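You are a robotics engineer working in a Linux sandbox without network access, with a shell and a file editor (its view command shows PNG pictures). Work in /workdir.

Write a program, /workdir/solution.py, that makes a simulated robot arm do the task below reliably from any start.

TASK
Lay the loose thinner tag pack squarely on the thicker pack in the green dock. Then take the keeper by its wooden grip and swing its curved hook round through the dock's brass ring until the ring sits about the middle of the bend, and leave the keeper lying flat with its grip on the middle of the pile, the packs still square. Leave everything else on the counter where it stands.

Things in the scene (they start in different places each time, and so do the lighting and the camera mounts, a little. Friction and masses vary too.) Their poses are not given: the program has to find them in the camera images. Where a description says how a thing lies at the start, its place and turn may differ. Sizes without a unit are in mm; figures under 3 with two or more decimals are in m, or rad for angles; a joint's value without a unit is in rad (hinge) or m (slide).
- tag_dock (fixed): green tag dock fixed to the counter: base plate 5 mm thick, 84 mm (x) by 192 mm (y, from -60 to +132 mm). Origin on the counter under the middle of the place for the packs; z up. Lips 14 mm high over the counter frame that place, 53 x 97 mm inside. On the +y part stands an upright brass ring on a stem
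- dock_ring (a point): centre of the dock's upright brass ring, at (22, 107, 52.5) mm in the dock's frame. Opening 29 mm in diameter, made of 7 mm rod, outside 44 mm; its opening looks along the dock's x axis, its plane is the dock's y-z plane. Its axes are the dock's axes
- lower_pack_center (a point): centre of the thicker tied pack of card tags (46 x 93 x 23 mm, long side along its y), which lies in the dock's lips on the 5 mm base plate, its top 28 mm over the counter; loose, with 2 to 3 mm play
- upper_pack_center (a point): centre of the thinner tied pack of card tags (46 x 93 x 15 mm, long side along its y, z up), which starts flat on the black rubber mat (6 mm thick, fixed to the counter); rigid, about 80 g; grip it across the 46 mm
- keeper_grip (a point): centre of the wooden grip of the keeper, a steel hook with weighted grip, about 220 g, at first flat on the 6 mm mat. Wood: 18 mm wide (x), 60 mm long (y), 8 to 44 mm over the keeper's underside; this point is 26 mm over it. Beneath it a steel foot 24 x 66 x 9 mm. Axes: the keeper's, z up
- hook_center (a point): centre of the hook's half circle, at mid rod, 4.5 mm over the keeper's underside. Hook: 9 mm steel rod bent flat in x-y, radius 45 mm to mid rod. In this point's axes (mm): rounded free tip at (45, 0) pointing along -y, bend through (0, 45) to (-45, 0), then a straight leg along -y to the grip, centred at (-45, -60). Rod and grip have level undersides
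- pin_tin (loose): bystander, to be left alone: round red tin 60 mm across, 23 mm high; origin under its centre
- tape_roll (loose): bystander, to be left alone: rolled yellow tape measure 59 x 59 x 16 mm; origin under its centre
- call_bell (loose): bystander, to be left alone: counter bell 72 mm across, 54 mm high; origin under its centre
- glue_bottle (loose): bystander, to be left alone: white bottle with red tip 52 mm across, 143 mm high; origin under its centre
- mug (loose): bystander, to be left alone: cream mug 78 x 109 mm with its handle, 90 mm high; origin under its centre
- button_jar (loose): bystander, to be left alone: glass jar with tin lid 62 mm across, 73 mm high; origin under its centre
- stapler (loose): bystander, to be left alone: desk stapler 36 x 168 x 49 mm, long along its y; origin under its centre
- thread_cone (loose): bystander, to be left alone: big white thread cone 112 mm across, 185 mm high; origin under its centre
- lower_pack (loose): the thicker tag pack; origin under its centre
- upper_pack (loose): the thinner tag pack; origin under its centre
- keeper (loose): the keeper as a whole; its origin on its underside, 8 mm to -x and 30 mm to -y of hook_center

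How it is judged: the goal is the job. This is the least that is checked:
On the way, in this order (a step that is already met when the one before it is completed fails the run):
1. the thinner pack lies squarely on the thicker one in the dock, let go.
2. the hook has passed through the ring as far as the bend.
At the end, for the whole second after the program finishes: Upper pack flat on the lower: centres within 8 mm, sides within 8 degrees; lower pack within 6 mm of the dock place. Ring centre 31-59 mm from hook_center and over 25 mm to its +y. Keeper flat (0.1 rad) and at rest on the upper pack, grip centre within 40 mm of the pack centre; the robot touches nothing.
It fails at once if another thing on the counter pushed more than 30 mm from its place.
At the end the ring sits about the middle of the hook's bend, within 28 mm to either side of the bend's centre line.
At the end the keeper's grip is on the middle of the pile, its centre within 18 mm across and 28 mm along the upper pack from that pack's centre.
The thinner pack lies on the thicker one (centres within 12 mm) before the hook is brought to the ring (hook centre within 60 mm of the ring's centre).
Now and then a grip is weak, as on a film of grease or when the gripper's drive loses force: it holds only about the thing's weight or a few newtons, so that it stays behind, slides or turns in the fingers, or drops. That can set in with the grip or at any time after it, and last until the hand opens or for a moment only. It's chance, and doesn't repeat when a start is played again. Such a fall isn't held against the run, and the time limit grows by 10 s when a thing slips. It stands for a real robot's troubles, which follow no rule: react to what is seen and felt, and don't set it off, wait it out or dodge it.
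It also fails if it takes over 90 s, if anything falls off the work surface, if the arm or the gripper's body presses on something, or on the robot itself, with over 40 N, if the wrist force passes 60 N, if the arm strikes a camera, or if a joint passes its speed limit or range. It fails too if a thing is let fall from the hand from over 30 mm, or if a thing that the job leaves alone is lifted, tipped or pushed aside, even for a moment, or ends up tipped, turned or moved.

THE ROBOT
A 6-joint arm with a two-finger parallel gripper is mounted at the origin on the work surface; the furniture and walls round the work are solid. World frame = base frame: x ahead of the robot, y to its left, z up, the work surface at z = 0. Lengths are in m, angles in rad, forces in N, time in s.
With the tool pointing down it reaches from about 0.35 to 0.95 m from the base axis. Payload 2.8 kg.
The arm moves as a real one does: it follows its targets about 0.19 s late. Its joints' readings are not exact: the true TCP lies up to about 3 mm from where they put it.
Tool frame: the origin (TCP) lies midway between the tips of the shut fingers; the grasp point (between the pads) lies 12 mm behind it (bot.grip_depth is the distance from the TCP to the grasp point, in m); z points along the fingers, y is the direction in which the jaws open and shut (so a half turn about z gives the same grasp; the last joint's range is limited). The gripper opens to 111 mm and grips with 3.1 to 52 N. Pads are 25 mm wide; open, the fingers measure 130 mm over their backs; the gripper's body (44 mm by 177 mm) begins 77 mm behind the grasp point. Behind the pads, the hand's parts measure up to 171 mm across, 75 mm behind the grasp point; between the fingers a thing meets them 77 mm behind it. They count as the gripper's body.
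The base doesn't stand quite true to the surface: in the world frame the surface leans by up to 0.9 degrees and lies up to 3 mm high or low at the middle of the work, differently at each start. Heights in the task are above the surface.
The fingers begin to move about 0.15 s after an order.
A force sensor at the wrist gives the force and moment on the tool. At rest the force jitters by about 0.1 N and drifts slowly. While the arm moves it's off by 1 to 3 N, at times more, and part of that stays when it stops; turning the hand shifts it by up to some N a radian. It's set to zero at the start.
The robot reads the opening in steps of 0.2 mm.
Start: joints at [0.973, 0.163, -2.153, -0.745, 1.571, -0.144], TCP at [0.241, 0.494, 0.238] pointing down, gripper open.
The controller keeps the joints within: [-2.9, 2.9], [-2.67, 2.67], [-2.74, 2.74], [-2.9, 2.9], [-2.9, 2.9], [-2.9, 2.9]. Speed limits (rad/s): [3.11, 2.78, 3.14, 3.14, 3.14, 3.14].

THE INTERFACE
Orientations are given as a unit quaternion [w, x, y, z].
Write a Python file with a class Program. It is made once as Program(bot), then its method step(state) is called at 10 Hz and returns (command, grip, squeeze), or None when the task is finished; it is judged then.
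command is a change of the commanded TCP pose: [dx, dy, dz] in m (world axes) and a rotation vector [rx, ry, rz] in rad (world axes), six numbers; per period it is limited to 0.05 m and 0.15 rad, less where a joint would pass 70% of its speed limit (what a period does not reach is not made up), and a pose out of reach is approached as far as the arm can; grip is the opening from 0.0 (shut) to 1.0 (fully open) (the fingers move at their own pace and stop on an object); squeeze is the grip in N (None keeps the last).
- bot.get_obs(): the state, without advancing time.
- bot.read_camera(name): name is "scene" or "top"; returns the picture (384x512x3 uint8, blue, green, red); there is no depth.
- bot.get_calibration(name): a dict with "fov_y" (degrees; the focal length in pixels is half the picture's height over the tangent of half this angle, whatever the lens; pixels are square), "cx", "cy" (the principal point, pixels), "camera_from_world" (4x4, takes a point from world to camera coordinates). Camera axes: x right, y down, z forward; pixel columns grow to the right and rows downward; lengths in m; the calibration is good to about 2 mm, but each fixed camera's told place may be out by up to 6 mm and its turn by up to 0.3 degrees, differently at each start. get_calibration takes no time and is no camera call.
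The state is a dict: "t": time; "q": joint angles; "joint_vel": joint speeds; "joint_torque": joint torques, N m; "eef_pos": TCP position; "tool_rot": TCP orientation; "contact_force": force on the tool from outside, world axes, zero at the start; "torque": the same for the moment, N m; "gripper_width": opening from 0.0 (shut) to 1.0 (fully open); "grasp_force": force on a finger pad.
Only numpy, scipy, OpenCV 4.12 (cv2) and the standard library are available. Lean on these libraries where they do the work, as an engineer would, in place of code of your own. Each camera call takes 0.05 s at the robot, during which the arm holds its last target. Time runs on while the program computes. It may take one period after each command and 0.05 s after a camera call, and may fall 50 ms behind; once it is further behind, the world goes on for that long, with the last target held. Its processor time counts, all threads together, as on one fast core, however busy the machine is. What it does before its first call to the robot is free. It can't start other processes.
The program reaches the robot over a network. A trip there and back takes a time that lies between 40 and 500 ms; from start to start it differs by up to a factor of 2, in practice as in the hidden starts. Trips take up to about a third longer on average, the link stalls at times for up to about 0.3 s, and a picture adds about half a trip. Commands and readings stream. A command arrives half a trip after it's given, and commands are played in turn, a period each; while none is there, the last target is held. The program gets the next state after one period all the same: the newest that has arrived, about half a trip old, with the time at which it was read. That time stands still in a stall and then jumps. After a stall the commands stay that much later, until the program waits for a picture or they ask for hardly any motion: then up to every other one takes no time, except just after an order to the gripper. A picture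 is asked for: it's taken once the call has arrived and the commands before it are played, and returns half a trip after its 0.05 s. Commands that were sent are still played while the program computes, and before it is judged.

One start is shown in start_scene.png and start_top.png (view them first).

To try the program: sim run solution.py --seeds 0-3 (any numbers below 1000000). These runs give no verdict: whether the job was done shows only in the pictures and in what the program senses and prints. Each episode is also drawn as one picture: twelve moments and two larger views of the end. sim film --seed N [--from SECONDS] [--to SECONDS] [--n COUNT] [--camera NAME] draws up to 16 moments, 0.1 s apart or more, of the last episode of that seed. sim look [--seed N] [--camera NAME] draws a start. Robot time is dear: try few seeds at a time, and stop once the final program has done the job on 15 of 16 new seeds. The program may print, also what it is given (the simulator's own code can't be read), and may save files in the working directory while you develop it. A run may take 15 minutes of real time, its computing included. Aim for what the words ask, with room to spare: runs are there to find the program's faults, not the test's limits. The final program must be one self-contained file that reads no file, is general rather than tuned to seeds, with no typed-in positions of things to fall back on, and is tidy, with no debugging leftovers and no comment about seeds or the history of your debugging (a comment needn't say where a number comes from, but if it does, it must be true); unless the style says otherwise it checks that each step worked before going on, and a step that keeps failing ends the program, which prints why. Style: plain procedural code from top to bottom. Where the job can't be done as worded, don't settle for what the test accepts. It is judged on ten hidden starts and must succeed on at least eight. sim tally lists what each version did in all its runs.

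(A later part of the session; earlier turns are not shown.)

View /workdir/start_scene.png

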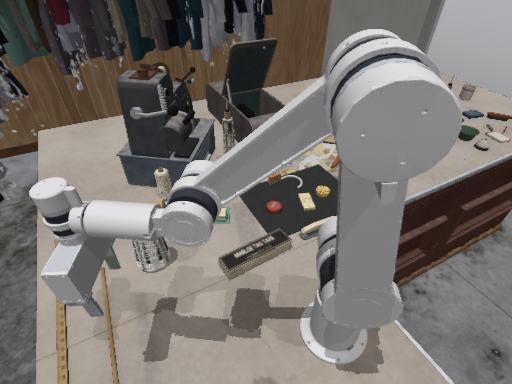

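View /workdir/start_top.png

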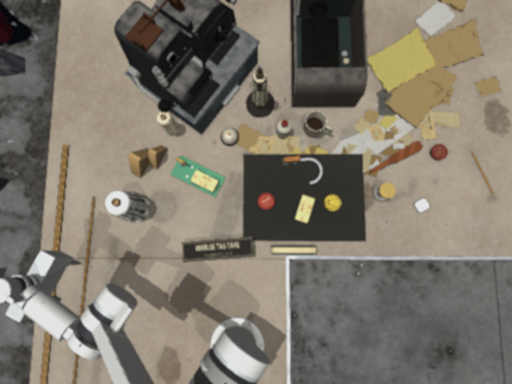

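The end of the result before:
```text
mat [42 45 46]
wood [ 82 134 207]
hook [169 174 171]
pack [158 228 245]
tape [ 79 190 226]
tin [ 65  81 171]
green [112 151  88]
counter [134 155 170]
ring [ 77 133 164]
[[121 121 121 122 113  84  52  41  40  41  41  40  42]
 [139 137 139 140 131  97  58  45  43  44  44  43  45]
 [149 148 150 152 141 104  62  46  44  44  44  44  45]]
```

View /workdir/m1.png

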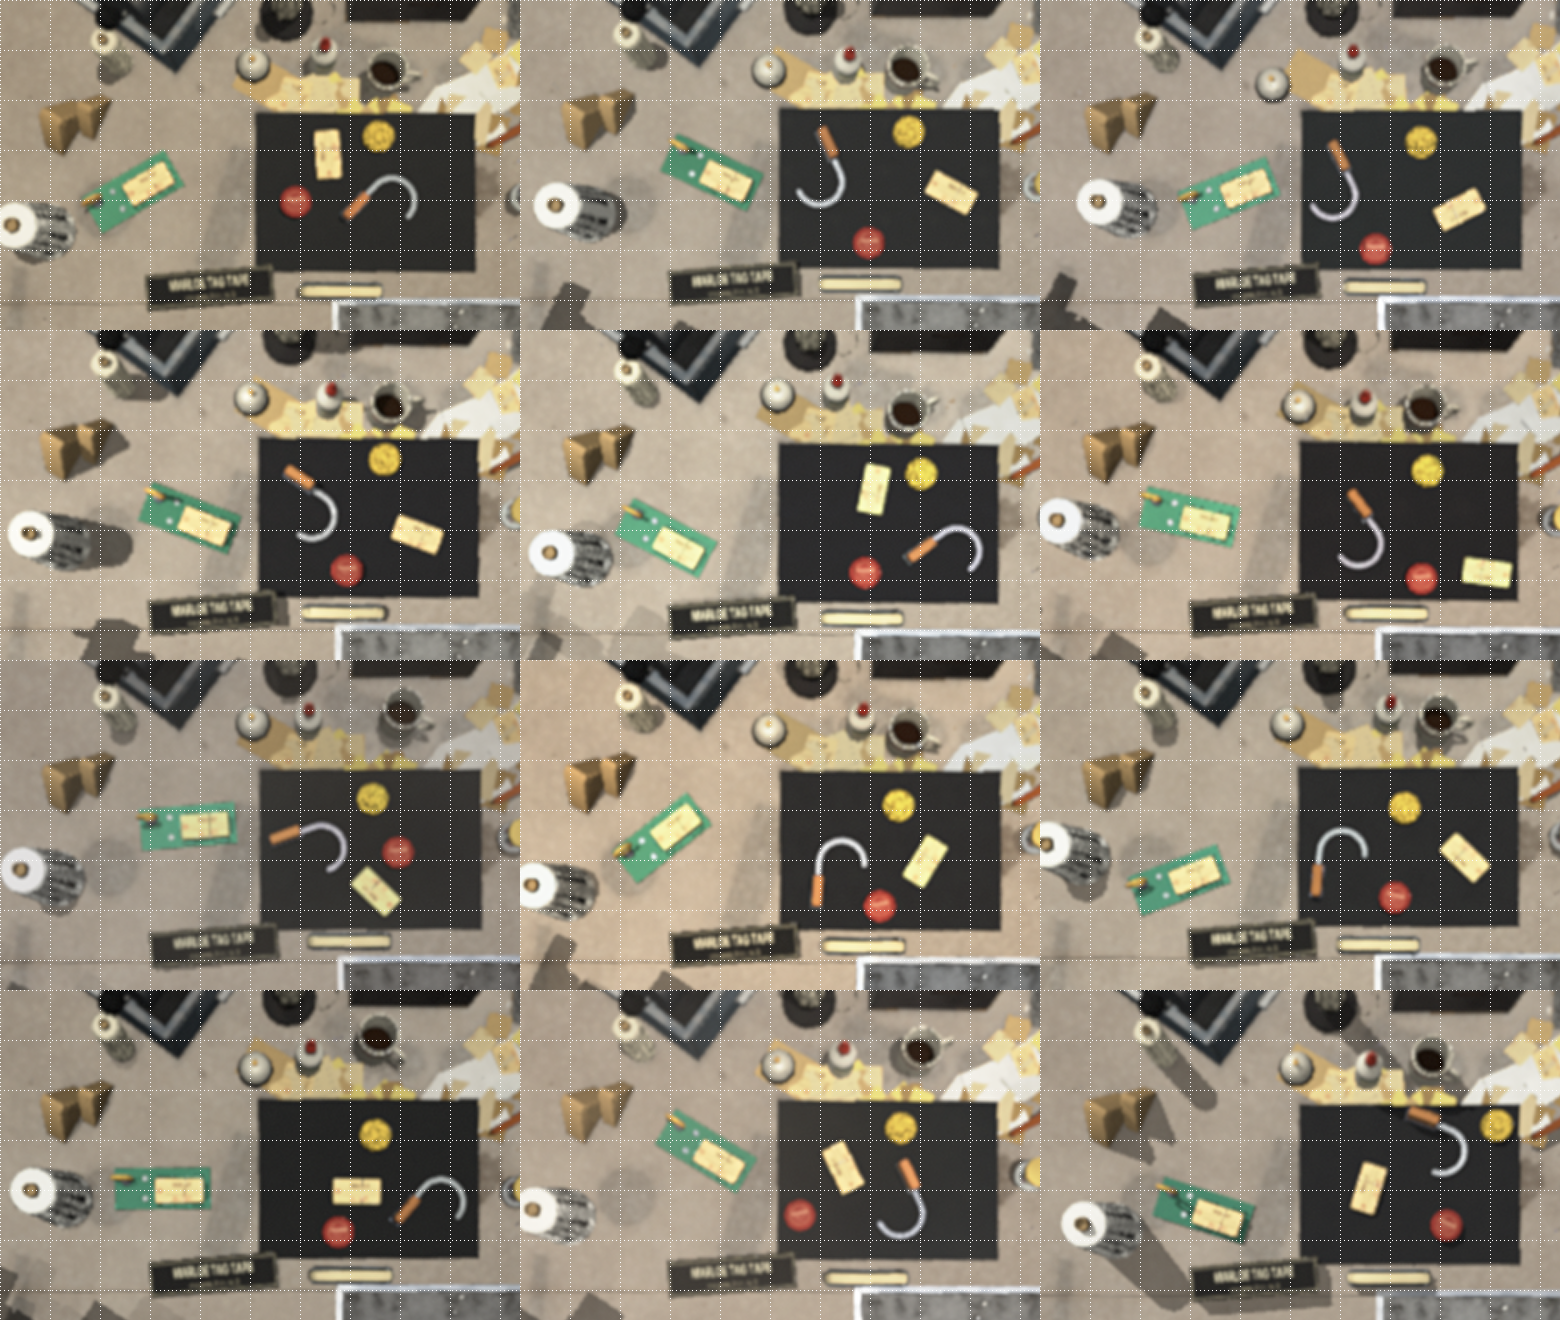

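```bash
cd /workdir; cat > vis.py <<'E'
import cv2, numpy as np
from scipy.ndimage import map_coordinates
from scipy.optimize import least_squares
def projection(c):
    f=192/np.tan(np.radians(c['fov_y'])/2)
    return np.array([[f,0,c['cx']],[0,f,c['cy']],[0,0,1]])@np.asarray(c['camera_from_world'])[:3]
def project(P,xy,z):
    xy=np.asarray(xy); h=xy@P[:,:2].T+np.multiply.outer(z,P[:,2])+P[:,3]
    return h[...,:2]/h[...,2:]
def unproject(P,uv,z):
    H=np.c_[P[:,:2],P[:,2]*z+P[:,3]]
    return cv2.perspectiveTransform(np.asarray(uv,float).reshape(-1,1,2),np.linalg.inv(H))[:,0]
def rot(a): return np.array([[np.cos(a),-np.sin(a)],[np.sin(a),np.cos(a)]])
def rough(im,P):
    hsv=cv2.cvtColor(im,cv2.COLOR_BGR2HSV)
    m=cv2.morphologyEx((hsv[...,2]<75).astype('u1'),cv2.MORPH_OPEN,np.ones((5,5)))
    n,l,s,c=cv2.connectedComponentsWithStats(m)
    k=min((i for i in range(1,n) if s[i,4]>3000),key=lambda i:np.hypot(*(c[i]-[290,195])))
    mat=np.zeros_like(m); cv2.fillConvexPoly(mat,cv2.convexHull(cv2.findNonZero((l==k).astype('u1'))),1)
    p=(mat>0)&(hsv[...,2]>150)&(hsv[...,0]>18)&(hsv[...,0]<35)&(hsv[...,1]<130)&(hsv[...,1]>40)
    n,l,s,c=cv2.connectedComponentsWithStats(p.astype('u1')); k=1+np.argmax(s[1:,4])
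    xy=unproject(P,cv2.findNonZero((l==k).astype('u1')),.021)
    v=np.linalg.eigh(np.cov(xy.T))[1][:,0]
    return np.r_[xy.mean(0),np.arctan2(v[1],v[0])]
E
cat > exp1.py <<'E'
import numpy as np, pickle, sys
sys.path.insert(0,'/workdir')
from vis import *
from scipy.spatial.transform import Rotation as Ro
def down(yaw,tilt=(0,0,0)): return Ro.from_rotvec(tilt)*Ro.from_euler('z',yaw)*Ro.from_euler('x',np.pi)
class Program:
    def __init__(s,bot): s.bot=bot; s.g=None; s.log=[]; s.pics=[]; s.grip=1.; s.sq=20
    def step(s,st):
        s.st=st
        if s.g is None:
            s.p=st['eef_pos'].copy(); s.R=Ro.from_quat(st['tool_rot'],scalar_first=True); s.g=s.run()
        s.log.append(dict(st,cmd=s.p.copy(),gc=s.grip))
        c=next(s.g,None)
        if c is None:
            pickle.dump((s.log,s.pics,s.bot.get_calibration('top'),s.bot.get_calibration('scene')),open('/workdir/d/e1.pkl','wb')); return None
        return c,s.grip,s.sq
    def move(s,p,R=None,v=.25):
        R=s.R if R is None else R
        d=np.array(p)-s.p; r=(R*s.R.inv()).as_rotvec()
        n=int(max(np.linalg.norm(d)/v,np.linalg.norm(r)/.9)*10)+3
        u=np.diff((1-np.cos(np.linspace(0,np.pi,n+1)))/2)
        for k in u:
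            s.p=s.p+d*k; yield np.r_[d*k,r*k]
        s.R=R
    def wait(s,n):
        for _ in range(n): yield np.zeros(6)
    def pic(s):
        yield from s.wait(6)
        a,b=s.bot.read_camera('top'),s.bot.read_camera('scene')
        yield from s.wait(1)
        s.pics.append((a,b,s.st)); print(s.st['t'],(s.st['eef_pos']-s.p)*1e3,s.st['q'].round(2),s.st['contact_force'].round(2),(Ro.from_quat(s.st['tool_rot'],scalar_first=True)*s.R.inv()).as_rotvec().round(4))
    def touch(s,v,F,zmin):
        yield from s.wait(8)
        f0=s.st['contact_force'][2]
        while s.st['contact_force'][2]-f0<F and s.p[2]>zmin:
            s.p[2]-=v/10; yield np.r_[0,0,-v/10,0,0,0]
        yield from s.wait(8)
    def run(s):
        P=projection(s.bot.get_calibration('top')); k=rough(s.bot.read_camera('top'),P); print(k)
        yaw=(k[2]+np.pi/2+np.pi/2)%np.pi-np.pi/2
        s.grip=0
        yield from s.move([.5,.1,.24],down(0))
        yield from s.move([.52,-.12,.07],down(0)); yield from s.pic()
        yield from s.move([.52,-.12,.07],down(0,(0,.35,0))); yield from s.pic()
        yield from s.move([.52,-.12,.07],down(np.pi/2,(-.5,0,0))); yield from s.pic()
        s.grip=.72
        yield from s.move([k[0],k[1],.07],down(yaw)); yield from s.pic()
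        yield from s.move([k[0],k[1],.016]); yield from s.touch(.003,3,-.003)
        yield from s.move(s.p+[0,0,.004]); s.grip=0; yield from s.wait(15)
        yield from s.move(s.p+[0,0,.05]); 
        yield from s.move([.52,-.12,.07],down(np.pi/2)); yield from s.pic()
        yield from s.move([.52,-.12,.07],down(np.pi/2,(-.45,0,0))); yield from s.pic()
        yield from s.move([.52,.12,.08],down(np.pi/2)); yield from s.pic()
        yield from s.move([.52,.12,.08],down(np.pi/2,(-.3,0,0))); yield from s.pic()
E
sim run exp1.py --seeds 0; python3 -c "
import pickle,cv2,numpy as np
log,pics,ct,cs=pickle.load(open('d/e1.pkl','rb'))
z=lambda a:cv2.resize(a,None,fx=2,fy=2,interpolation=cv2.INTER_CUBIC)
cv2.imwrite('m1.png',np.vstack([np.hstack([z(p[0][100:300,140:380]) for p in pics[i:i+4]]) for i in (0,4)]))
cv2.imwrite('m2.png',np.vstack([np.hstack([z(p[1][80:280,140:380]) for p in pics[i:i+4]]) for i in (0,4)]))
for l in log:
    if l['cmd'][2]<.02: print(round(l['t'],2),(l['cmd'][2]*1e3).round(2),(l['eef_pos']*1e3).round(2),l['contact_force'].round(2),round(l['gripper_width']*111,1),round(l['grasp_force'],1),l['gc'])
"
```

View /workdir/m1.png

View /workdir/m2.png

```text
seed 0: ran (29.82 s)
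  peaks (forces smoothed over 0.04 s; joint_speed as a share of its limit): {'wrist_N': 40.66, 'joint_speed': 0.48}
  printed:
    [ 0.51342438 -0.35837213  2.64289481]
    4.7583 [0.20142202 0.3228242  0.62779095] [-0.37  0.59 -2.33 -1.35  1.57 -0.38] [ 0.16 -0.19 -0.34] [-0.0005 -0.0014  0.0001]
    6.425 [0.21040978 0.37067958 0.48070037] [-0.33  0.53 -2.04 -0.67  1.46 -0.31] [ 0.22 -0.26 -0.76] [-0.0001 -0.0014  0.0001]
    9.45 [0.32059106 0.51320177 0.63488885] [-0.17  0.74 -2.36 -1.62  1.08 -1.76] [-0.33 -0.11 -0.17] [ 0.0014 -0.0002  0.0004]
    11.7583 [0.22778487 0.38862107 0.55682433] [-0.74  0.67 -2.05 -1.15  1.57 -1.81] [-0.19  0.25 -0.22] [ 0.0011 -0.0009  0.0004]
    22.575 [0.37482902 0.32206918 0.97659691] [-0.38  0.58 -2.33 -1.34  1.57 -1.95] [-0.47  0.43 -0.8 ] [ 0.0014 -0.0009 -0.0001]
    24.5 [0.10265824 0.37443854 0.5563453 ] [-0.19  0.72 -2.36 -1.6   1.13 -1.78] [-0.17 -0.3  -1.2 ] [ 0.0016 -0.0001  0.    ]
    26.7917 [0.19821128 0.30797476 0.57111448] [ 0.08  0.55 -2.33 -1.31  1.57 -1.49] [-0.72 -0.18 -1.26] [ 0.0014 -0.0002 -0.0001]
    28.4167 [0.30889978 0.24714196 0.76812338] [ 0.2   0.56 -2.27 -1.2   1.28 -1.36] [-0.66  0.28 -0.6 ] [ 0.0016 -0.0005 -0.0002]
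seed 0 drawn, picture: /workdir/pics/film_13_0.png
1 run
12.25 16.0 [ 514.72 -359.     50.2 ] [0.1  1.56 0.17] 79.8 0.0 0.72
12.36 16.0 [ 513.29 -357.71   31.93] [ 0.85  1.38 -1.5 ] 79.8 0.0 0.72
12.46 16.0 [ 512.57 -357.03   20.65] [-1.01  0.84  0.01] 79.8 0.0 0.72
12.56 16.0 [ 512.73 -357.16   16.69] [-0.02  0.75 -0.37] 79.8 0.0 0.72
12.64 16.0 [ 513.49 -357.86   17.22] [-0.3   0.36  0.41] 79.8 0.0 0.72
12.76 16.0 [ 513.99 -358.34   17.8 ] [-0.14  0.17  0.18] 79.8 0.0 0.72
12.86 16.0 [ 514.06 -358.41   17.91] [-0.07  0.21 -0.21] 79.8 0.0 0.72
12.95 16.0 [ 514.14 -358.44   17.98] [-0.13  0.15 -0.08] 79.8 0.0 0.72
13.06 16.0 [ 514.04 -358.37   17.67] [0.13 0.14 0.08] 79.8 0.0 0.72
13.16 15.7 [ 513.81 -358.15   16.9 ] [0.15 0.05 0.17] 79.8 0.0 0.72
13.25 15.4 [ 513.68 -358.08   16.58] [-0.02  0.09  0.09] 79.8 0.0 0.72
13.36 15.1 [ 513.65 -358.04   16.43] [-0.11  0.13 -0.04] 79.8 0.0 0.72
13.46 14.8 [ 513.55 -357.91   16.12] [-0.49  0.43 -0.07] 79.8 0.0 0.72
13.55 14.5 [ 513.7  -358.08   16.05] [-0.38  0.38  0.02] 79.8 0.0 0.72
13.66 14.2 [ 513.62 -357.99   15.6 ] [-0.07 -0.19  0.  ] 79.8 0.0 0.72
13.76 13.9 [ 513.52 -357.91   15.2 ] [-0.08 -0.03 -0.04] 79.8 0.0 0.72
13.85 13.6 [ 513.47 -357.88   14.91] [-0.18  0.05  0.06] 79.8 0.0 0.72
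13.96 13.3 [ 513.44 -357.81   14.59] [-0.78  0.07  0.54] 79.8 0.0 0.72
14.06 13.0 [ 513.37 -357.79   14.27] [-0.43  0.62  0.14] 79.8 0.0 0.72
14.14 12.7 [ 513.79 -358.17   14.3 ] [-0.08  0.34 -0.19] 79.8 0.0 0.72
14.26 12.4 [ 513.88 -358.22   14.01] [-0.29  0.06 -0.11] 79.8 0.0 0.72
14.36 12.1 [ 513.8  -358.16   13.64] [-0.33  0.04 -0.07] 79.8 0.0 0.72
14.46 11.8 [ 513.76 -358.16   13.34] [-0.1  -0.09 -0.01] 79.8 0.0 0.72
14.56 11.5 [ 513.7  -358.11   13.  ] [-0.15 -0.18  0.24] 79.8 0.0 0.72
14.66 11.2 [ 513.65 -358.04   12.66] [-0.5  -0.04 -0.09] 79.8 0.0 0.72
14.76 10.9 [ 513.61 -357.99   12.33] [-0.14  0.   -0.07] 79.8 0.0 0.72
14.86 10.6 [ 513.55 -357.9    11.92] [-0.35 -0.14 -0.18] 79.8 0.0 0.72
14.96 10.3 [ 513.51 -357.9    11.64] [-0.21  0.12  0.11] 79.8 0.0 0.72
15.06 10.0 [ 513.46 -357.82   11.3 ] [-0.18  0.34  0.08] 79.8 0.0 0.72
15.16 9.7 [ 513.43 -357.79   10.96] [-0.44  0.18 -0.06] 79.8 0.0 0.72
15.26 9.4 [ 513.75 -358.08   10.92] [-0.3  -0.1  -0.05] 79.8 0.0 0.72
15.36 9.1 [ 513.89 -358.22   10.72] [-0.01 -0.29 -0.12] 79.8 0.0 0.72
15.46 8.8 [ 513.81 -358.18   10.37] [0.05 0.19 0.27] 79.8 0.0 0.72
15.55 8.5 [ 513.81 -358.12   10.07] [-0.28 -0.5  -0.28] 79.8 0.0 0.72
15.64 8.2 [ 513.7  -358.09    9.71] [ 0.19 -0.31 -0.09] 79.8 0.0 0.72
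15.76 7.9 [ 513.66 -358.04    9.35] [0.52 0.05 0.03] 79.8 0.0 0.72
15.86 7.6 [ 513.62 -357.98    9.01] [-0.01  0.09 -0.2 ] 79.8 0.0 0.72
15.96 7.3 [ 513.56 -357.94    8.67] [-0.05  0.25 -0.17] 79.8 0.0 0.72
16.06 7.0 [ 513.49 -357.91    8.33] [ 0.25  0.03 -0.08] 79.8 0.0 0.72
16.15 6.7 [ 513.46 -357.81    8.03] [-0.03  0.16 -0.2 ] 79.8 0.0 0.72
16.25 6.4 [ 513.38 -357.8     7.66] [ 0.04  0.02 -0.05] 79.8 0.0 0.72
16.36 6.1 [ 513.72 -358.11    7.59] [ 0.07 -0.15  0.14] 79.8 0.0 0.72
16.4 5.8 [ 513.88 -358.24    7.6 ] [-0.62 -0.13  0.15] 79.8 0.0 0.72
16.56 5.5 [ 513.82 -358.16    7.08] [-0.27  0.03 -0.13] 79.8 0.0 0.72
16.66 5.2 [ 513.75 -358.12    6.73] [-0.2   0.27  0.07] 79.8 0.0 0.72
16.75 4.9 [ 513.72 -358.08    6.41] [-0.37  0.46 -0.02] 79.8 0.0 0.72
16.86 4.6 [ 513.65 -358.07    6.06] [0.04 0.08 0.02] 79.8 0.0 0.72
16.96 4.3 [ 513.68 -358.07    5.88] [-2.67  2.39  6.33] 80.0 3.2 0.72
17.06 4.3 [ 513.75 -358.11    5.84] [-4.69  4.57 11.11] 80.0 5.5 0.72
17.16 4.3 [ 513.77 -358.17    5.79] [-7.27  6.86 16.11] 80.0 7.9 0.72
17.24 4.3 [ 513.8  -358.18    5.77] [-8.15  7.94 18.21] 80.0 9.0 0.72
17.35 4.3 [ 513.81 -358.17    5.73] [-8.51  8.14 18.35] 80.0 9.2 0.72
17.46 4.3 [ 513.83 -358.21    5.78] [-8.76  8.42 18.61] 80.0 9.3 0.72
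17.55 4.3 [ 513.78 -358.19    5.74] [-8.61  8.36 18.62] 80.0 9.3 0.72
17.65 4.3 [ 513.79 -358.17    5.74] [-8.82  8.17 18.56] 80.0 9.3 0.72
17.76 4.3 [ 513.81 -358.2     5.74] [-8.82  8.28 18.83] 80.0 9.3 0.72
17.86 5.3 [ 513.82 -358.16    5.75] [-8.68  8.44 18.47] 80.0 9.3 0.72
17.96 7.3 [ 513.84 -358.19    5.76] [-8.68  8.15 18.49] 80.0 9.3 0.72
18.06 8.3 [ 513.84 -358.18    5.77] [-8.69  8.17 18.46] 80.0 9.3 0.72
18.16 8.3 [ 513.8  -358.17    5.75] [-8.78  8.25 18.82] 80.0 9.3 0
18.26 8.3 [ 513.82 -358.18    5.73] [-8.7   8.23 18.82] 80.0 9.3 0
18.36 8.3 [ 513.45 -358.02    5.5 ] [-34.07  24.53  39.35] 78.5 19.4 0
18.38 8.3 [ 513.64 -358.19    5.6 ] [-9.79  4.57 12.34] 77.4 5.7 0
18.55 8.3 [ 513.98 -358.25    5.92] [-0.3  -0.43  3.39] 56.6 0.6 0
18.65 8.3 [ 513.98 -358.23    5.89] [ 1.43 -0.4   0.7 ] 46.0 20.9 0
18.75 8.3 [ 513.93 -358.2     5.92] [ 0.4  -0.05 -0.3 ] 46.0 20.5 0
18.86 8.3 [ 513.8  -358.11    6.57] [-0.06  0.86 -1.13] 46.0 20.0 0
18.96 8.3 [ 514.13 -358.4     8.01] [ 0.19  0.15 -0.82] 46.0 20.0 0
19.06 8.3 [ 514.36 -358.64    9.03] [-0.09 -0.26 -0.7 ] 46.0 20.0 0
19.15 8.3 [ 514.38 -358.66    9.27] [ 0.28 -0.1  -0.92] 46.0 20.0 0
19.25 8.3 [ 514.36 -358.62    9.29] [-0.02  0.13 -0.91] 46.0 20.0 0
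19.36 8.3 [ 514.32 -358.57    9.27] [-0.21  0.   -1.39] 46.0 20.0 0
19.45 8.3 [ 514.33 -358.54    9.31] [-0.15  0.11 -0.87] 46.0 20.0 0
19.56 8.3 [ 514.31 -358.59    9.35] [ 0.23  0.03 -0.87] 46.0 20.0 0
19.64 13.07 [ 514.31 -358.55    9.36] [ 0.04  0.35 -0.87] 46.0 20.0 0
```

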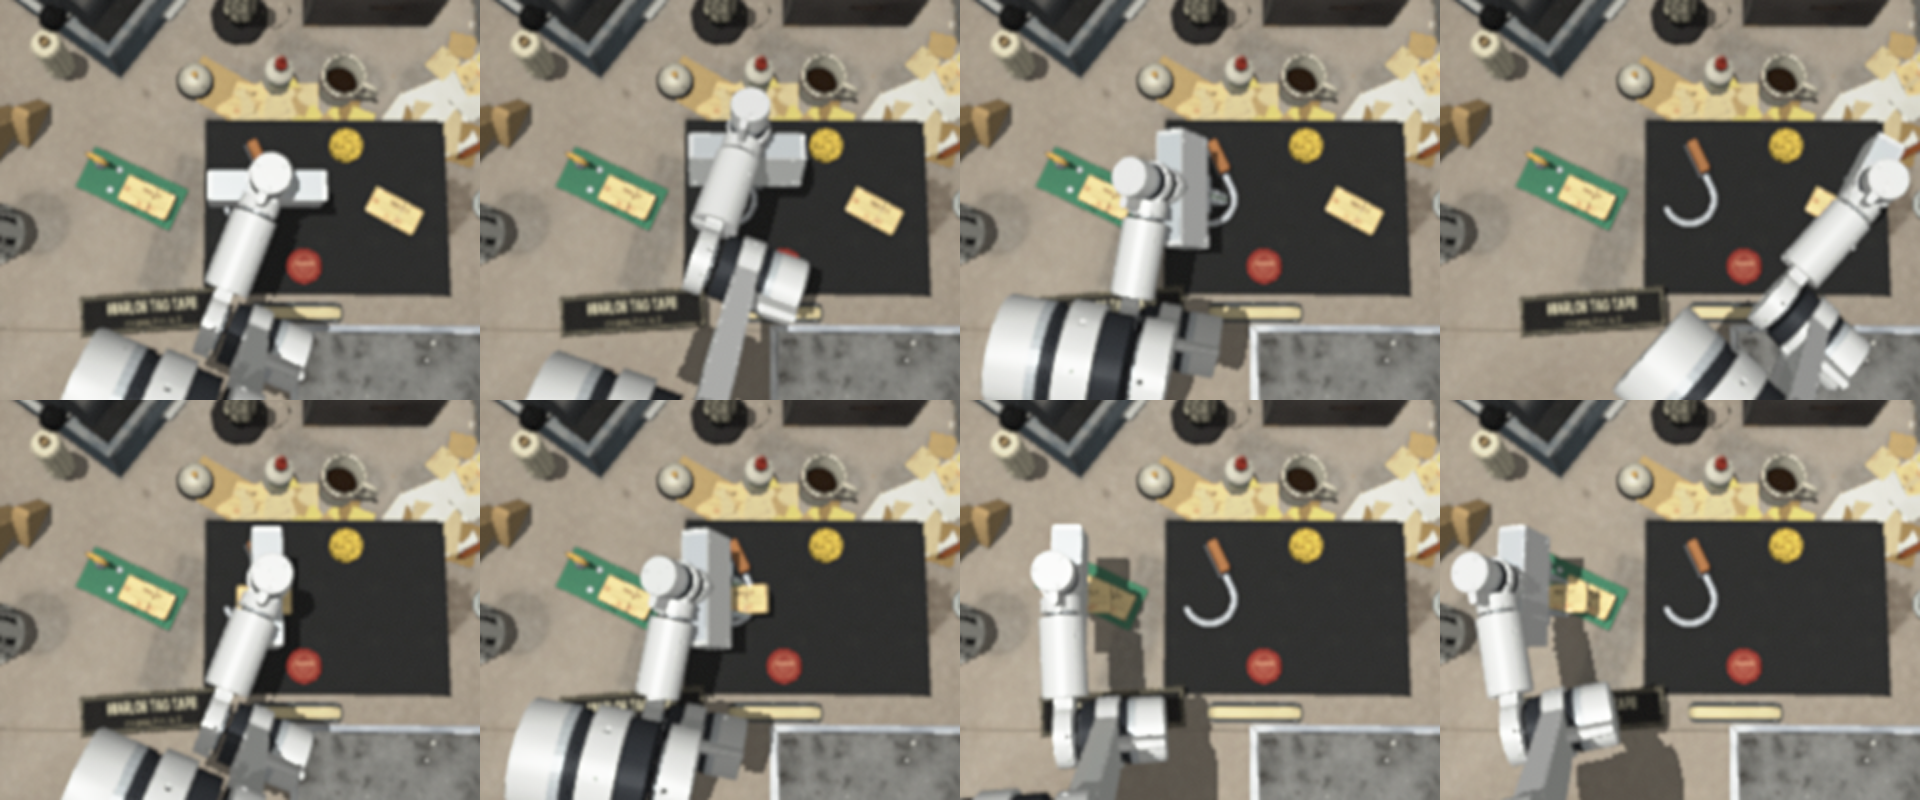

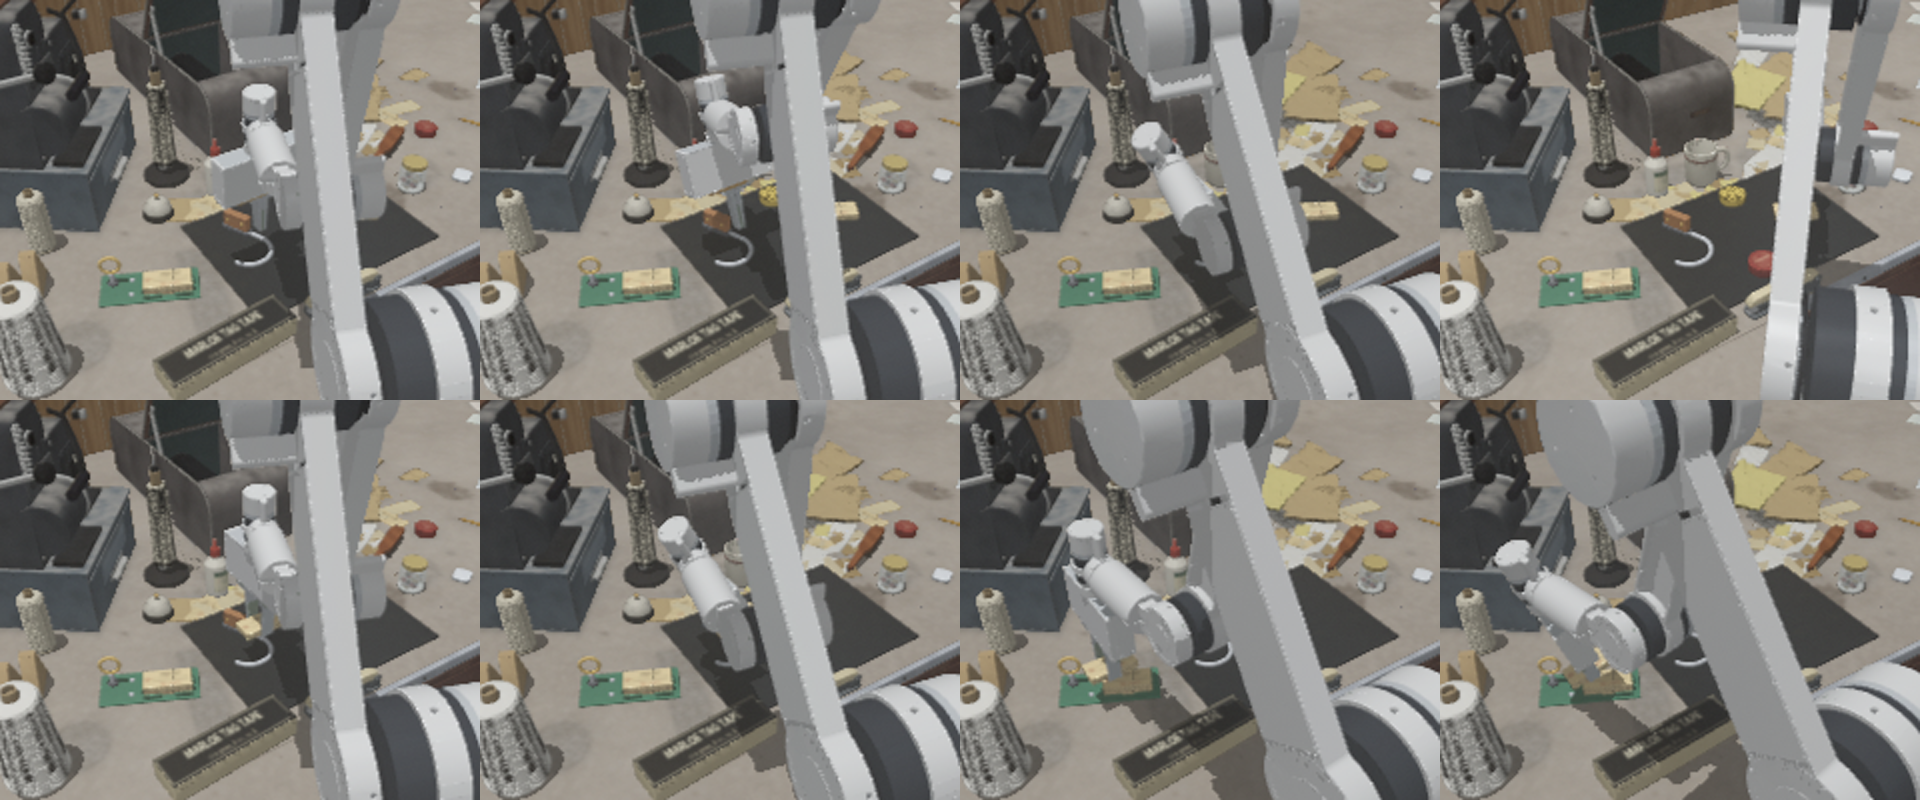

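```bash
cd /workdir; cat > t1.py <<'E'
import pickle,cv2,numpy as np
from vis import *
from scipy.spatial.transform import Rotation as Ro
log,pics,ct,cs=pickle.load(open('d/e1.pkl','rb'))
P=projection(ct); T=[]
for a,b,st in pics:
    R=Ro.from_quat(st['tool_rot'],scalar_first=True)
    c=st['eef_pos']+R.apply([0,0,-.15]); u=project(P,c[:2],c[2]).round().astype(int)-40
    z=cv2.resize(a[u[1]:u[1]+80,u[0]:u[0]+80],None,fx=6,fy=6,interpolation=cv2.INTER_CUBIC)
    for h,col in((.089,(0,0,255)),(.18,(0,255,0))):
        X=st['eef_pos']+R.apply([[x*.022,y*.0885,-h] for x,y in((1,1),(1,-1),(-1,-1),(-1,1))])
        q=(project(P,X[:,:2],X[:,2])-u+.5)*6-.5
        cv2.polylines(z,[q.round().astype(np.int32)],True,col,1)
    T.append(z)
cv2.imwrite('m1.png',np.vstack([np.hstack(T[:4]),np.hstack(T[4:])]))
E
python3 t1.py
```

View /workdir/m1.png

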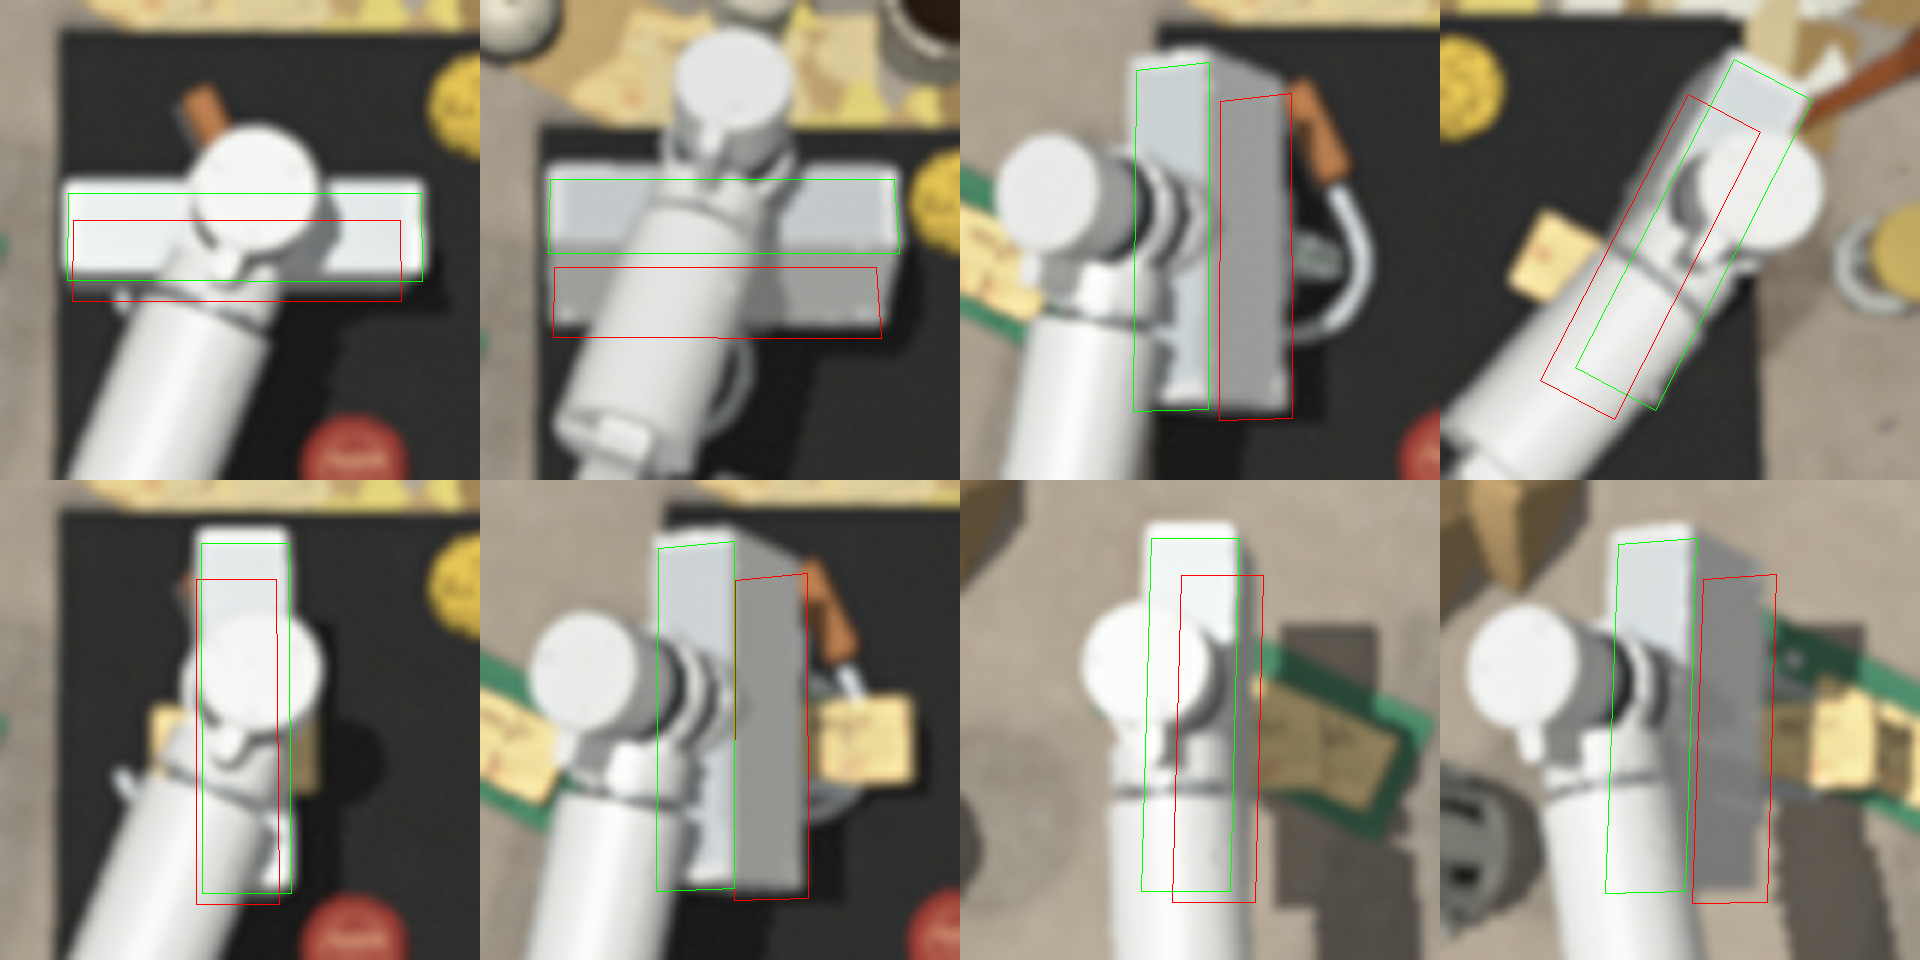

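```bash
cd /workdir; cat > vis.py <<'E'
from types import SimpleNamespace

import cv2
import numpy as np
from scipy.ndimage import map_coordinates
from scipy.optimize import least_squares
from scipy.spatial.transform import Rotation

# Sizes in m. A pose is (x, y, yaw); heights are over the counter.
MAT_TOP = 0.006
PACK_SIZE = (0.046, 0.093)
PACK_HEIGHT = 0.015
PLATE_TOP = 0.005
LOWER_TOP = 0.028
PILE_TOP = LOWER_TOP + PACK_HEIGHT
RING = np.array([0.022, 0.107])           # in the dock's frame
HOOK_CENTRE = np.array([0.045, 0.060])    # in the keeper's frame, origin at the grip
HOOK_RADIUS = 0.045
ROD_RADIUS = 0.0045
WOOD_TOP = 0.044
BODY_SIZE = (0.044, 0.177)                # the gripper's body, seen from above
BODY_TOP = 0.180                          # its top face over the TCP


class Failed(Exception):
    """The job cannot go on."""


# ---------------------------------------------------------------- geometry

def turn(angle):
    c, s = np.cos(angle), np.sin(angle)
    return np.array([[c, -s], [s, c]])


def wrap(angle, period=2 * np.pi):
    return (angle + period / 2) % period - period / 2


def to_world(pose, points):
    return np.asarray(points) @ turn(pose[2]).T + pose[:2]


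def to_local(pose, points):
    return (np.asarray(points) - pose[:2]) @ turn(pose[2])


def camera_matrix(calibration):
    focal = 192 / np.tan(np.radians(calibration["fov_y"]) / 2)
    lens = np.array([[focal, 0, calibration["cx"]], [0, focal, calibration["cy"]], [0, 0, 1]])
    return lens @ np.asarray(calibration["camera_from_world"])[:3]


def shifted(camera, offset):
    """The camera matrix corrected for seeing everything `offset` away from where it is."""
    return np.c_[camera[:, :3], camera[:, 3] + camera[:, :2] @ offset]


def plane_to_image(camera, z):
    return np.c_[camera[:, :2], camera[:, 2] * z + camera[:, 3]]


def warp(matrix, points):
    points = np.asarray(points, float)
    return cv2.perspectiveTransform(points.reshape(-1, 1, 2), matrix).reshape(points.shape)


def project(camera, points, z):
    return warp(plane_to_image(camera, z), points)


def unproject(camera, pixels, z):
    return warp(np.linalg.inv(plane_to_image(camera, z)), pixels)


# ------------------------------------------------------------------ vision

def rectangle(width, length, centre_y=0.0):
    """Points round a rectangle and their outward normals."""
    points, normals = [], []
    for normal, half, side in (((1, 0), width / 2, length), ((0, 1), length / 2, width)):
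        for sign in (1, -1):
            n = sign * np.array(normal, float)
            for s in np.linspace(-side / 2 + 0.006, side / 2 - 0.006, int(side / 0.004)):
                points.append(n * half + s * n[::-1] + (0, centre_y))
                normals.append(n)
    return np.array(points), np.array(normals)


def hook_line():
    """Points along the middle of the keeper's rod and their normals."""
    angles = np.linspace(0.05, np.pi, 36)
    normals = np.c_[np.cos(angles), np.sin(angles)]
    leg = np.c_[np.zeros(4), np.linspace(0.056, 0.044, 4)]
    return np.r_[HOOK_CENTRE + HOOK_RADIUS * normals, leg], np.r_[normals, [(-1, 0)] * 4]


def contrast(channel, camera, outline, z, pose, steps, ridge):
    """Strength of a falling edge, or of a bright line, at `steps` along each normal."""
    points, normals = outline

    def sample(shift):
        spots = points[:, None] + normals[:, None] * (steps + shift)[None, :, None]
        pixels = project(camera, to_world(pose, spots), z)
        return map_coordinates(channel, [pixels[..., 1], pixels[..., 0]], order=1, mode="nearest")

    if ridge:
        middle, sides = sample(0), np.array([sample(-0.008), sample(0.008)])
        return middle - 0.25 * sides.min(0) - 0.75 * sides.max(0)
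    return sample(-0.003) - sample(0.003)


def fit_outline(channel, camera, outline, z, pose, reach=0.008, ridge=False):
    """Pull an outline at height z onto the picture. Returns its pose and the share that fits."""
    points, normals = outline
    pose = np.array(pose, float)
    for span in (reach, 0.005, 0.004):
        steps = np.arange(-span, span + 1e-6, 0.0005)
        strength = contrast(channel, camera, outline, z, pose, steps, ridge)
        peak = strength.max(1)
        seen = peak > 12
        if seen.sum() < 10:
            return pose, 0.0
        weights = np.clip(strength - 0.8 * peak[:, None], 0, None)[seen]
        found = to_world(pose, points[seen] + normals[seen] * (weights @ steps / weights.sum(1))[:, None])
        fit = least_squares(lambda p: ((to_local(p, found) - points[seen]) * normals[seen]).sum(1),
                            pose, loss="cauchy", f_scale=0.001, x_scale=(1, 1, 20), gtol=1e-12, xtol=1e-5)
        pose = fit.x
    return pose, np.sum(np.abs(fit.fun) < 0.002) / len(points)


def blobs(mask, least):
    """The pixel lists of the connected patches in a mask, largest first."""
    count, labels, stats, _ = cv2.connectedComponentsWithStats(mask.astype(np.uint8))
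    order = 1 + np.argsort(-stats[1:count, cv2.CC_STAT_AREA])
    return [np.argwhere(labels == k)[:, ::-1] for k in order if stats[k, cv2.CC_STAT_AREA] >= least]


def box_round(camera, pixels, z):
    """Pose (y along the long side), width and length of the smallest rectangle round a patch."""
    centre, (a, b), angle = cv2.minAreaRect(unproject(camera, pixels, z).astype(np.float32))
    return np.r_[centre, np.radians(angle) + (np.pi / 2 if a > b else 0)], min(a, b), max(a, b)


def hull_mask(pixels, shape):
    mask = np.zeros(shape[:2], np.uint8)
    return cv2.fillConvexPoly(mask, cv2.convexHull(pixels.astype(np.int32)), 1) > 0


def channels(image):
    return cv2.split(image.astype(np.float32))


def colour_mask(image, hue, saturation, value):
    return cv2.inRange(cv2.cvtColor(image, cv2.COLOR_BGR2HSV), *zip(hue, saturation, value)) > 0


def card_mask(image):
    return colour_mask(image, (18, 36), (55, 135), (140, 255))


def find_mat(image, camera):
    """Pixel mask of the black mat: the dark patch that best fills a large rectangle."""
    dark = cv2.morphologyEx(np.uint8(image.max(2) < 85), cv2.MORPH_OPEN, np.ones((3, 3)))
    patches = []
    for pixels in blobs(dark, 3000):
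        inside = hull_mask(pixels, image.shape)
        if np.hypot(*unproject(camera, pixels.mean(0), MAT_TOP)) < 0.8:
            patches.append((np.sum(card_mask(image) & inside), inside))
    if not patches:
        raise Failed("the mat is not in view")
    return max(patches, key=lambda patch: patch[0])[1]


def fit_dock(image, camera, pose, reach=0.008):
    _, green, red = channels(image)
    return fit_outline(green - red, camera, rectangle(0.084, 0.192, 0.036), PLATE_TOP, pose, reach)


def fit_pack(image, camera, pose, top):
    return fit_outline(channels(image)[2], camera, rectangle(*PACK_SIZE), top, pose)


def fit_hook(image, camera, pose, underside, reach=0.008):
    return fit_outline(channels(image)[0], camera, hook_line(), underside + ROD_RADIUS, pose, reach, ridge=True)


def find_dock(image, camera):
    """Poses of the dock and of the thicker pack in it."""
    for pixels in blobs(colour_mask(image, (55, 95), (55, 255), (60, 255)), 200):
        box, width, length = box_round(camera, pixels, PLATE_TOP)
        cards = np.argwhere(card_mask(image) & hull_mask(pixels, image.shape))[:, ::-1]
        if abs(width - 0.084) > 0.02 or abs(length - 0.192) > 0.03 or len(cards) < 100:
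            continue
        if to_local(box, unproject(camera, cards.mean(0), LOWER_TOP))[1] > 0:
            box[2] += np.pi
        dock, share = fit_dock(image, camera, np.r_[to_world(box, (0, -0.036)), wrap(box[2])])
        if share > 0.6:
            return dock, fit_pack(image, camera, dock, LOWER_TOP)[0]
    raise Failed("the dock is not in view")


def find_pack(image, camera, region):
    """Pose of the thinner pack lying inside a pixel region, or None."""
    mask = cv2.morphologyEx(np.uint8(card_mask(image) & region), cv2.MORPH_OPEN, np.ones((3, 3)))
    for pixels in blobs(mask, 120):
        pose, share = fit_pack(image, camera, box_round(camera, pixels, MAT_TOP + PACK_HEIGHT)[0],
                               MAT_TOP + PACK_HEIGHT)
        if share > 0.7:
            return pose
    return None


def find_keeper(image, camera, region, underside):
    """Pose of the keeper lying flat inside a pixel region, or None."""
    blue, line = channels(image)[0], hook_line()
    best, best_share = None, 0.55
    for pixels in blobs(colour_mask(image, (7, 17), (105, 255), (100, 255)) & region, 30)[:4]:
        centre = unproject(camera, pixels.mean(0), underside + WOOD_TOP - 0.005)
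        guesses = [np.r_[centre, yaw] for yaw in np.radians(np.arange(0, 360, 4))]
        scores = [contrast(blue, camera, line, underside + ROD_RADIUS, guess, np.array([-0.003, 0, 0.003]), True)
                  .max(1).clip(0, 40).sum() for guess in guesses]
        pose, share = fit_hook(image, camera, guesses[np.argmax(scores)], underside)
        if share > best_share:
            best, best_share = pose, share
    return best


def find_hand(image, camera, pose, z):
    """Where the gripper's body appears when its TCP is read at `pose` and height z."""
    points, normals = rectangle(*BODY_SIZE)
    clear = np.abs(points[:, 1]) > 0.045      # the wrist hides the middle
    return fit_outline(channels(image)[0], camera, (points[clear], normals[clear]), z + BODY_TOP, pose, 0.018)
E
cat > t2.py <<'E'
import pickle,glob,time
from vis import *
np.set_printoptions(precision=4,suppress=True,linewidth=200)
fs=sorted(glob.glob('d/p*.pkl'),key=lambda f:int(f[3:].split('_')[0]))
T=[]
for f in fs:
    d=pickle.load(open(f,'rb')); P=camera_matrix(d['ct']); im=d['top'][0]
    t=time.process_time()
    mat=find_mat(im,P); dock,low=find_dock(im,P); pk=find_pack(im,P,mat); k=find_keeper(im,P,mat,MAT_TOP)
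    t=time.process_time()-t
    print(round(t,2),dock,to_local(dock,low[:2])*1e3,np.degrees(low[2]-dock[2]).round(1),pk,k,np.degrees(k[2]).round(),fit_dock(im,P,dock)[1],fit_pack(im,P,pk,.021)[1],fit_hook(im,P,k,.006)[1])
    z=cv2.resize(im[140:250,130:380],None,fx=4,fy=4,interpolation=cv2.INTER_CUBIC)
    for o,p,h in((rectangle(.084,.192,.036),dock,.005),(rectangle(*PACK_SIZE),low,.028),(rectangle(*PACK_SIZE),pk,.021),(hook_line(),k,.0105),(rectangle(.018,.06),k,.05),((np.c_[[.022]*9,np.linspace(.085,.129,9)],),dock,.0525)):
        for q in (project(P,to_world(p,o[0]),h)-[130,140]+.5)*4-.5: z[int(round(q[1])),int(round(q[0]))]=(255,0,0)
    T.append(z)
cv2.imwrite('m1.png',np.vstack([np.hstack(T[i:i+2]) for i in (0,6,10)]))
log,pics,ct,cs=pickle.load(open('d/e1.pkl','rb')); P=camera_matrix(ct)
for i in (0,3,4,6):
    a,b,st=pics[i]; R=Rotation.from_quat(st['tool_rot'],scalar_first=True).as_matrix()
    p=np.r_[st['eef_pos'][:2],np.arctan2(R[1,0],R[0,0])]
    q,s=find_hand(a,P,p,st['eef_pos'][2]); print(p,(q-p)*1e3,s)
# body size and height from the top face's edges, level and tilted
pts,nr=rectangle(*BODY_SIZE); c=np.abs(pts[:,1])>.05; pts,nr=pts[c],nr[c]
rows=[];rhs=[]
for i in (0,1,2,4,5):
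    a,b,st=pics[i]; R=Rotation.from_quat(st['tool_rot'],scalar_first=True).as_matrix()
    Pt=P@np.r_[np.c_[R,st['eef_pos']+[.006,.001,0]],[[0,0,0,1]]]
    steps=np.arange(-.005,.0051,.00025); S=contrast(channels(a)[0],Pt,(pts,nr),-.18,np.zeros(3),steps,False)
    w=np.clip(S-.8*S.max(1)[:,None],0,None); o=w@steps/(w.sum(1)+1e-9)
    print(i,[ (n,np.round(1e3*np.median(o[m]),2)) for n in ((1,0),(-1,0),(0,1),(0,-1)) if (m:=(nr@n>.5)&(S.max(1)>25)).any()])
E
python3 t2.py
```

View /workdir/m1.png

```text
Traceback (most recent call last):
  File "/workdir/t2.py", line 11, in <module>
    print(round(t,2),dock,to_local(dock,low[:2])*1e3,np.degrees(low[2]-dock[2]).round(1),pk,k,np.degrees(k[2]).round(),fit_dock(im,P,dock)[1],fit_pack(im,P,pk,.021)[1],fit_hook(im,P,k,.006)[1])
                                                                                                                                              ~~~~~~~~^^^^^^^^^^^^^^
  File "/workdir/vis.py", line 181, in fit_pack
    return fit_outline(channels(image)[2], camera, rectangle(*PACK_SIZE), top, pose)
  File "/workdir/vis.py", line 119, in fit_outline
    strength = contrast(channel, camera, outline, z, pose, steps, ridge)
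  File "/workdir/vis.py", line 110, in contrast
    return sample(-0.003) - sample(0.003)
           ~~~~~~^^^^^^^^
  File "/workdir/vis.py", line 104, in sample
    pixels = project(camera, to_world(pose, spots), z)
                             ~~~~~~~~^^^^^^^^^^^^^
  File "/workdir/vis.py", line 41, in to_world
    return np.asarray(points) @ turn(pose[2]).T + pose[:2]
                                     ~~~~^^^
IndexError: too many indices for array: array is 0-dimensional, but 1 were indexed
```

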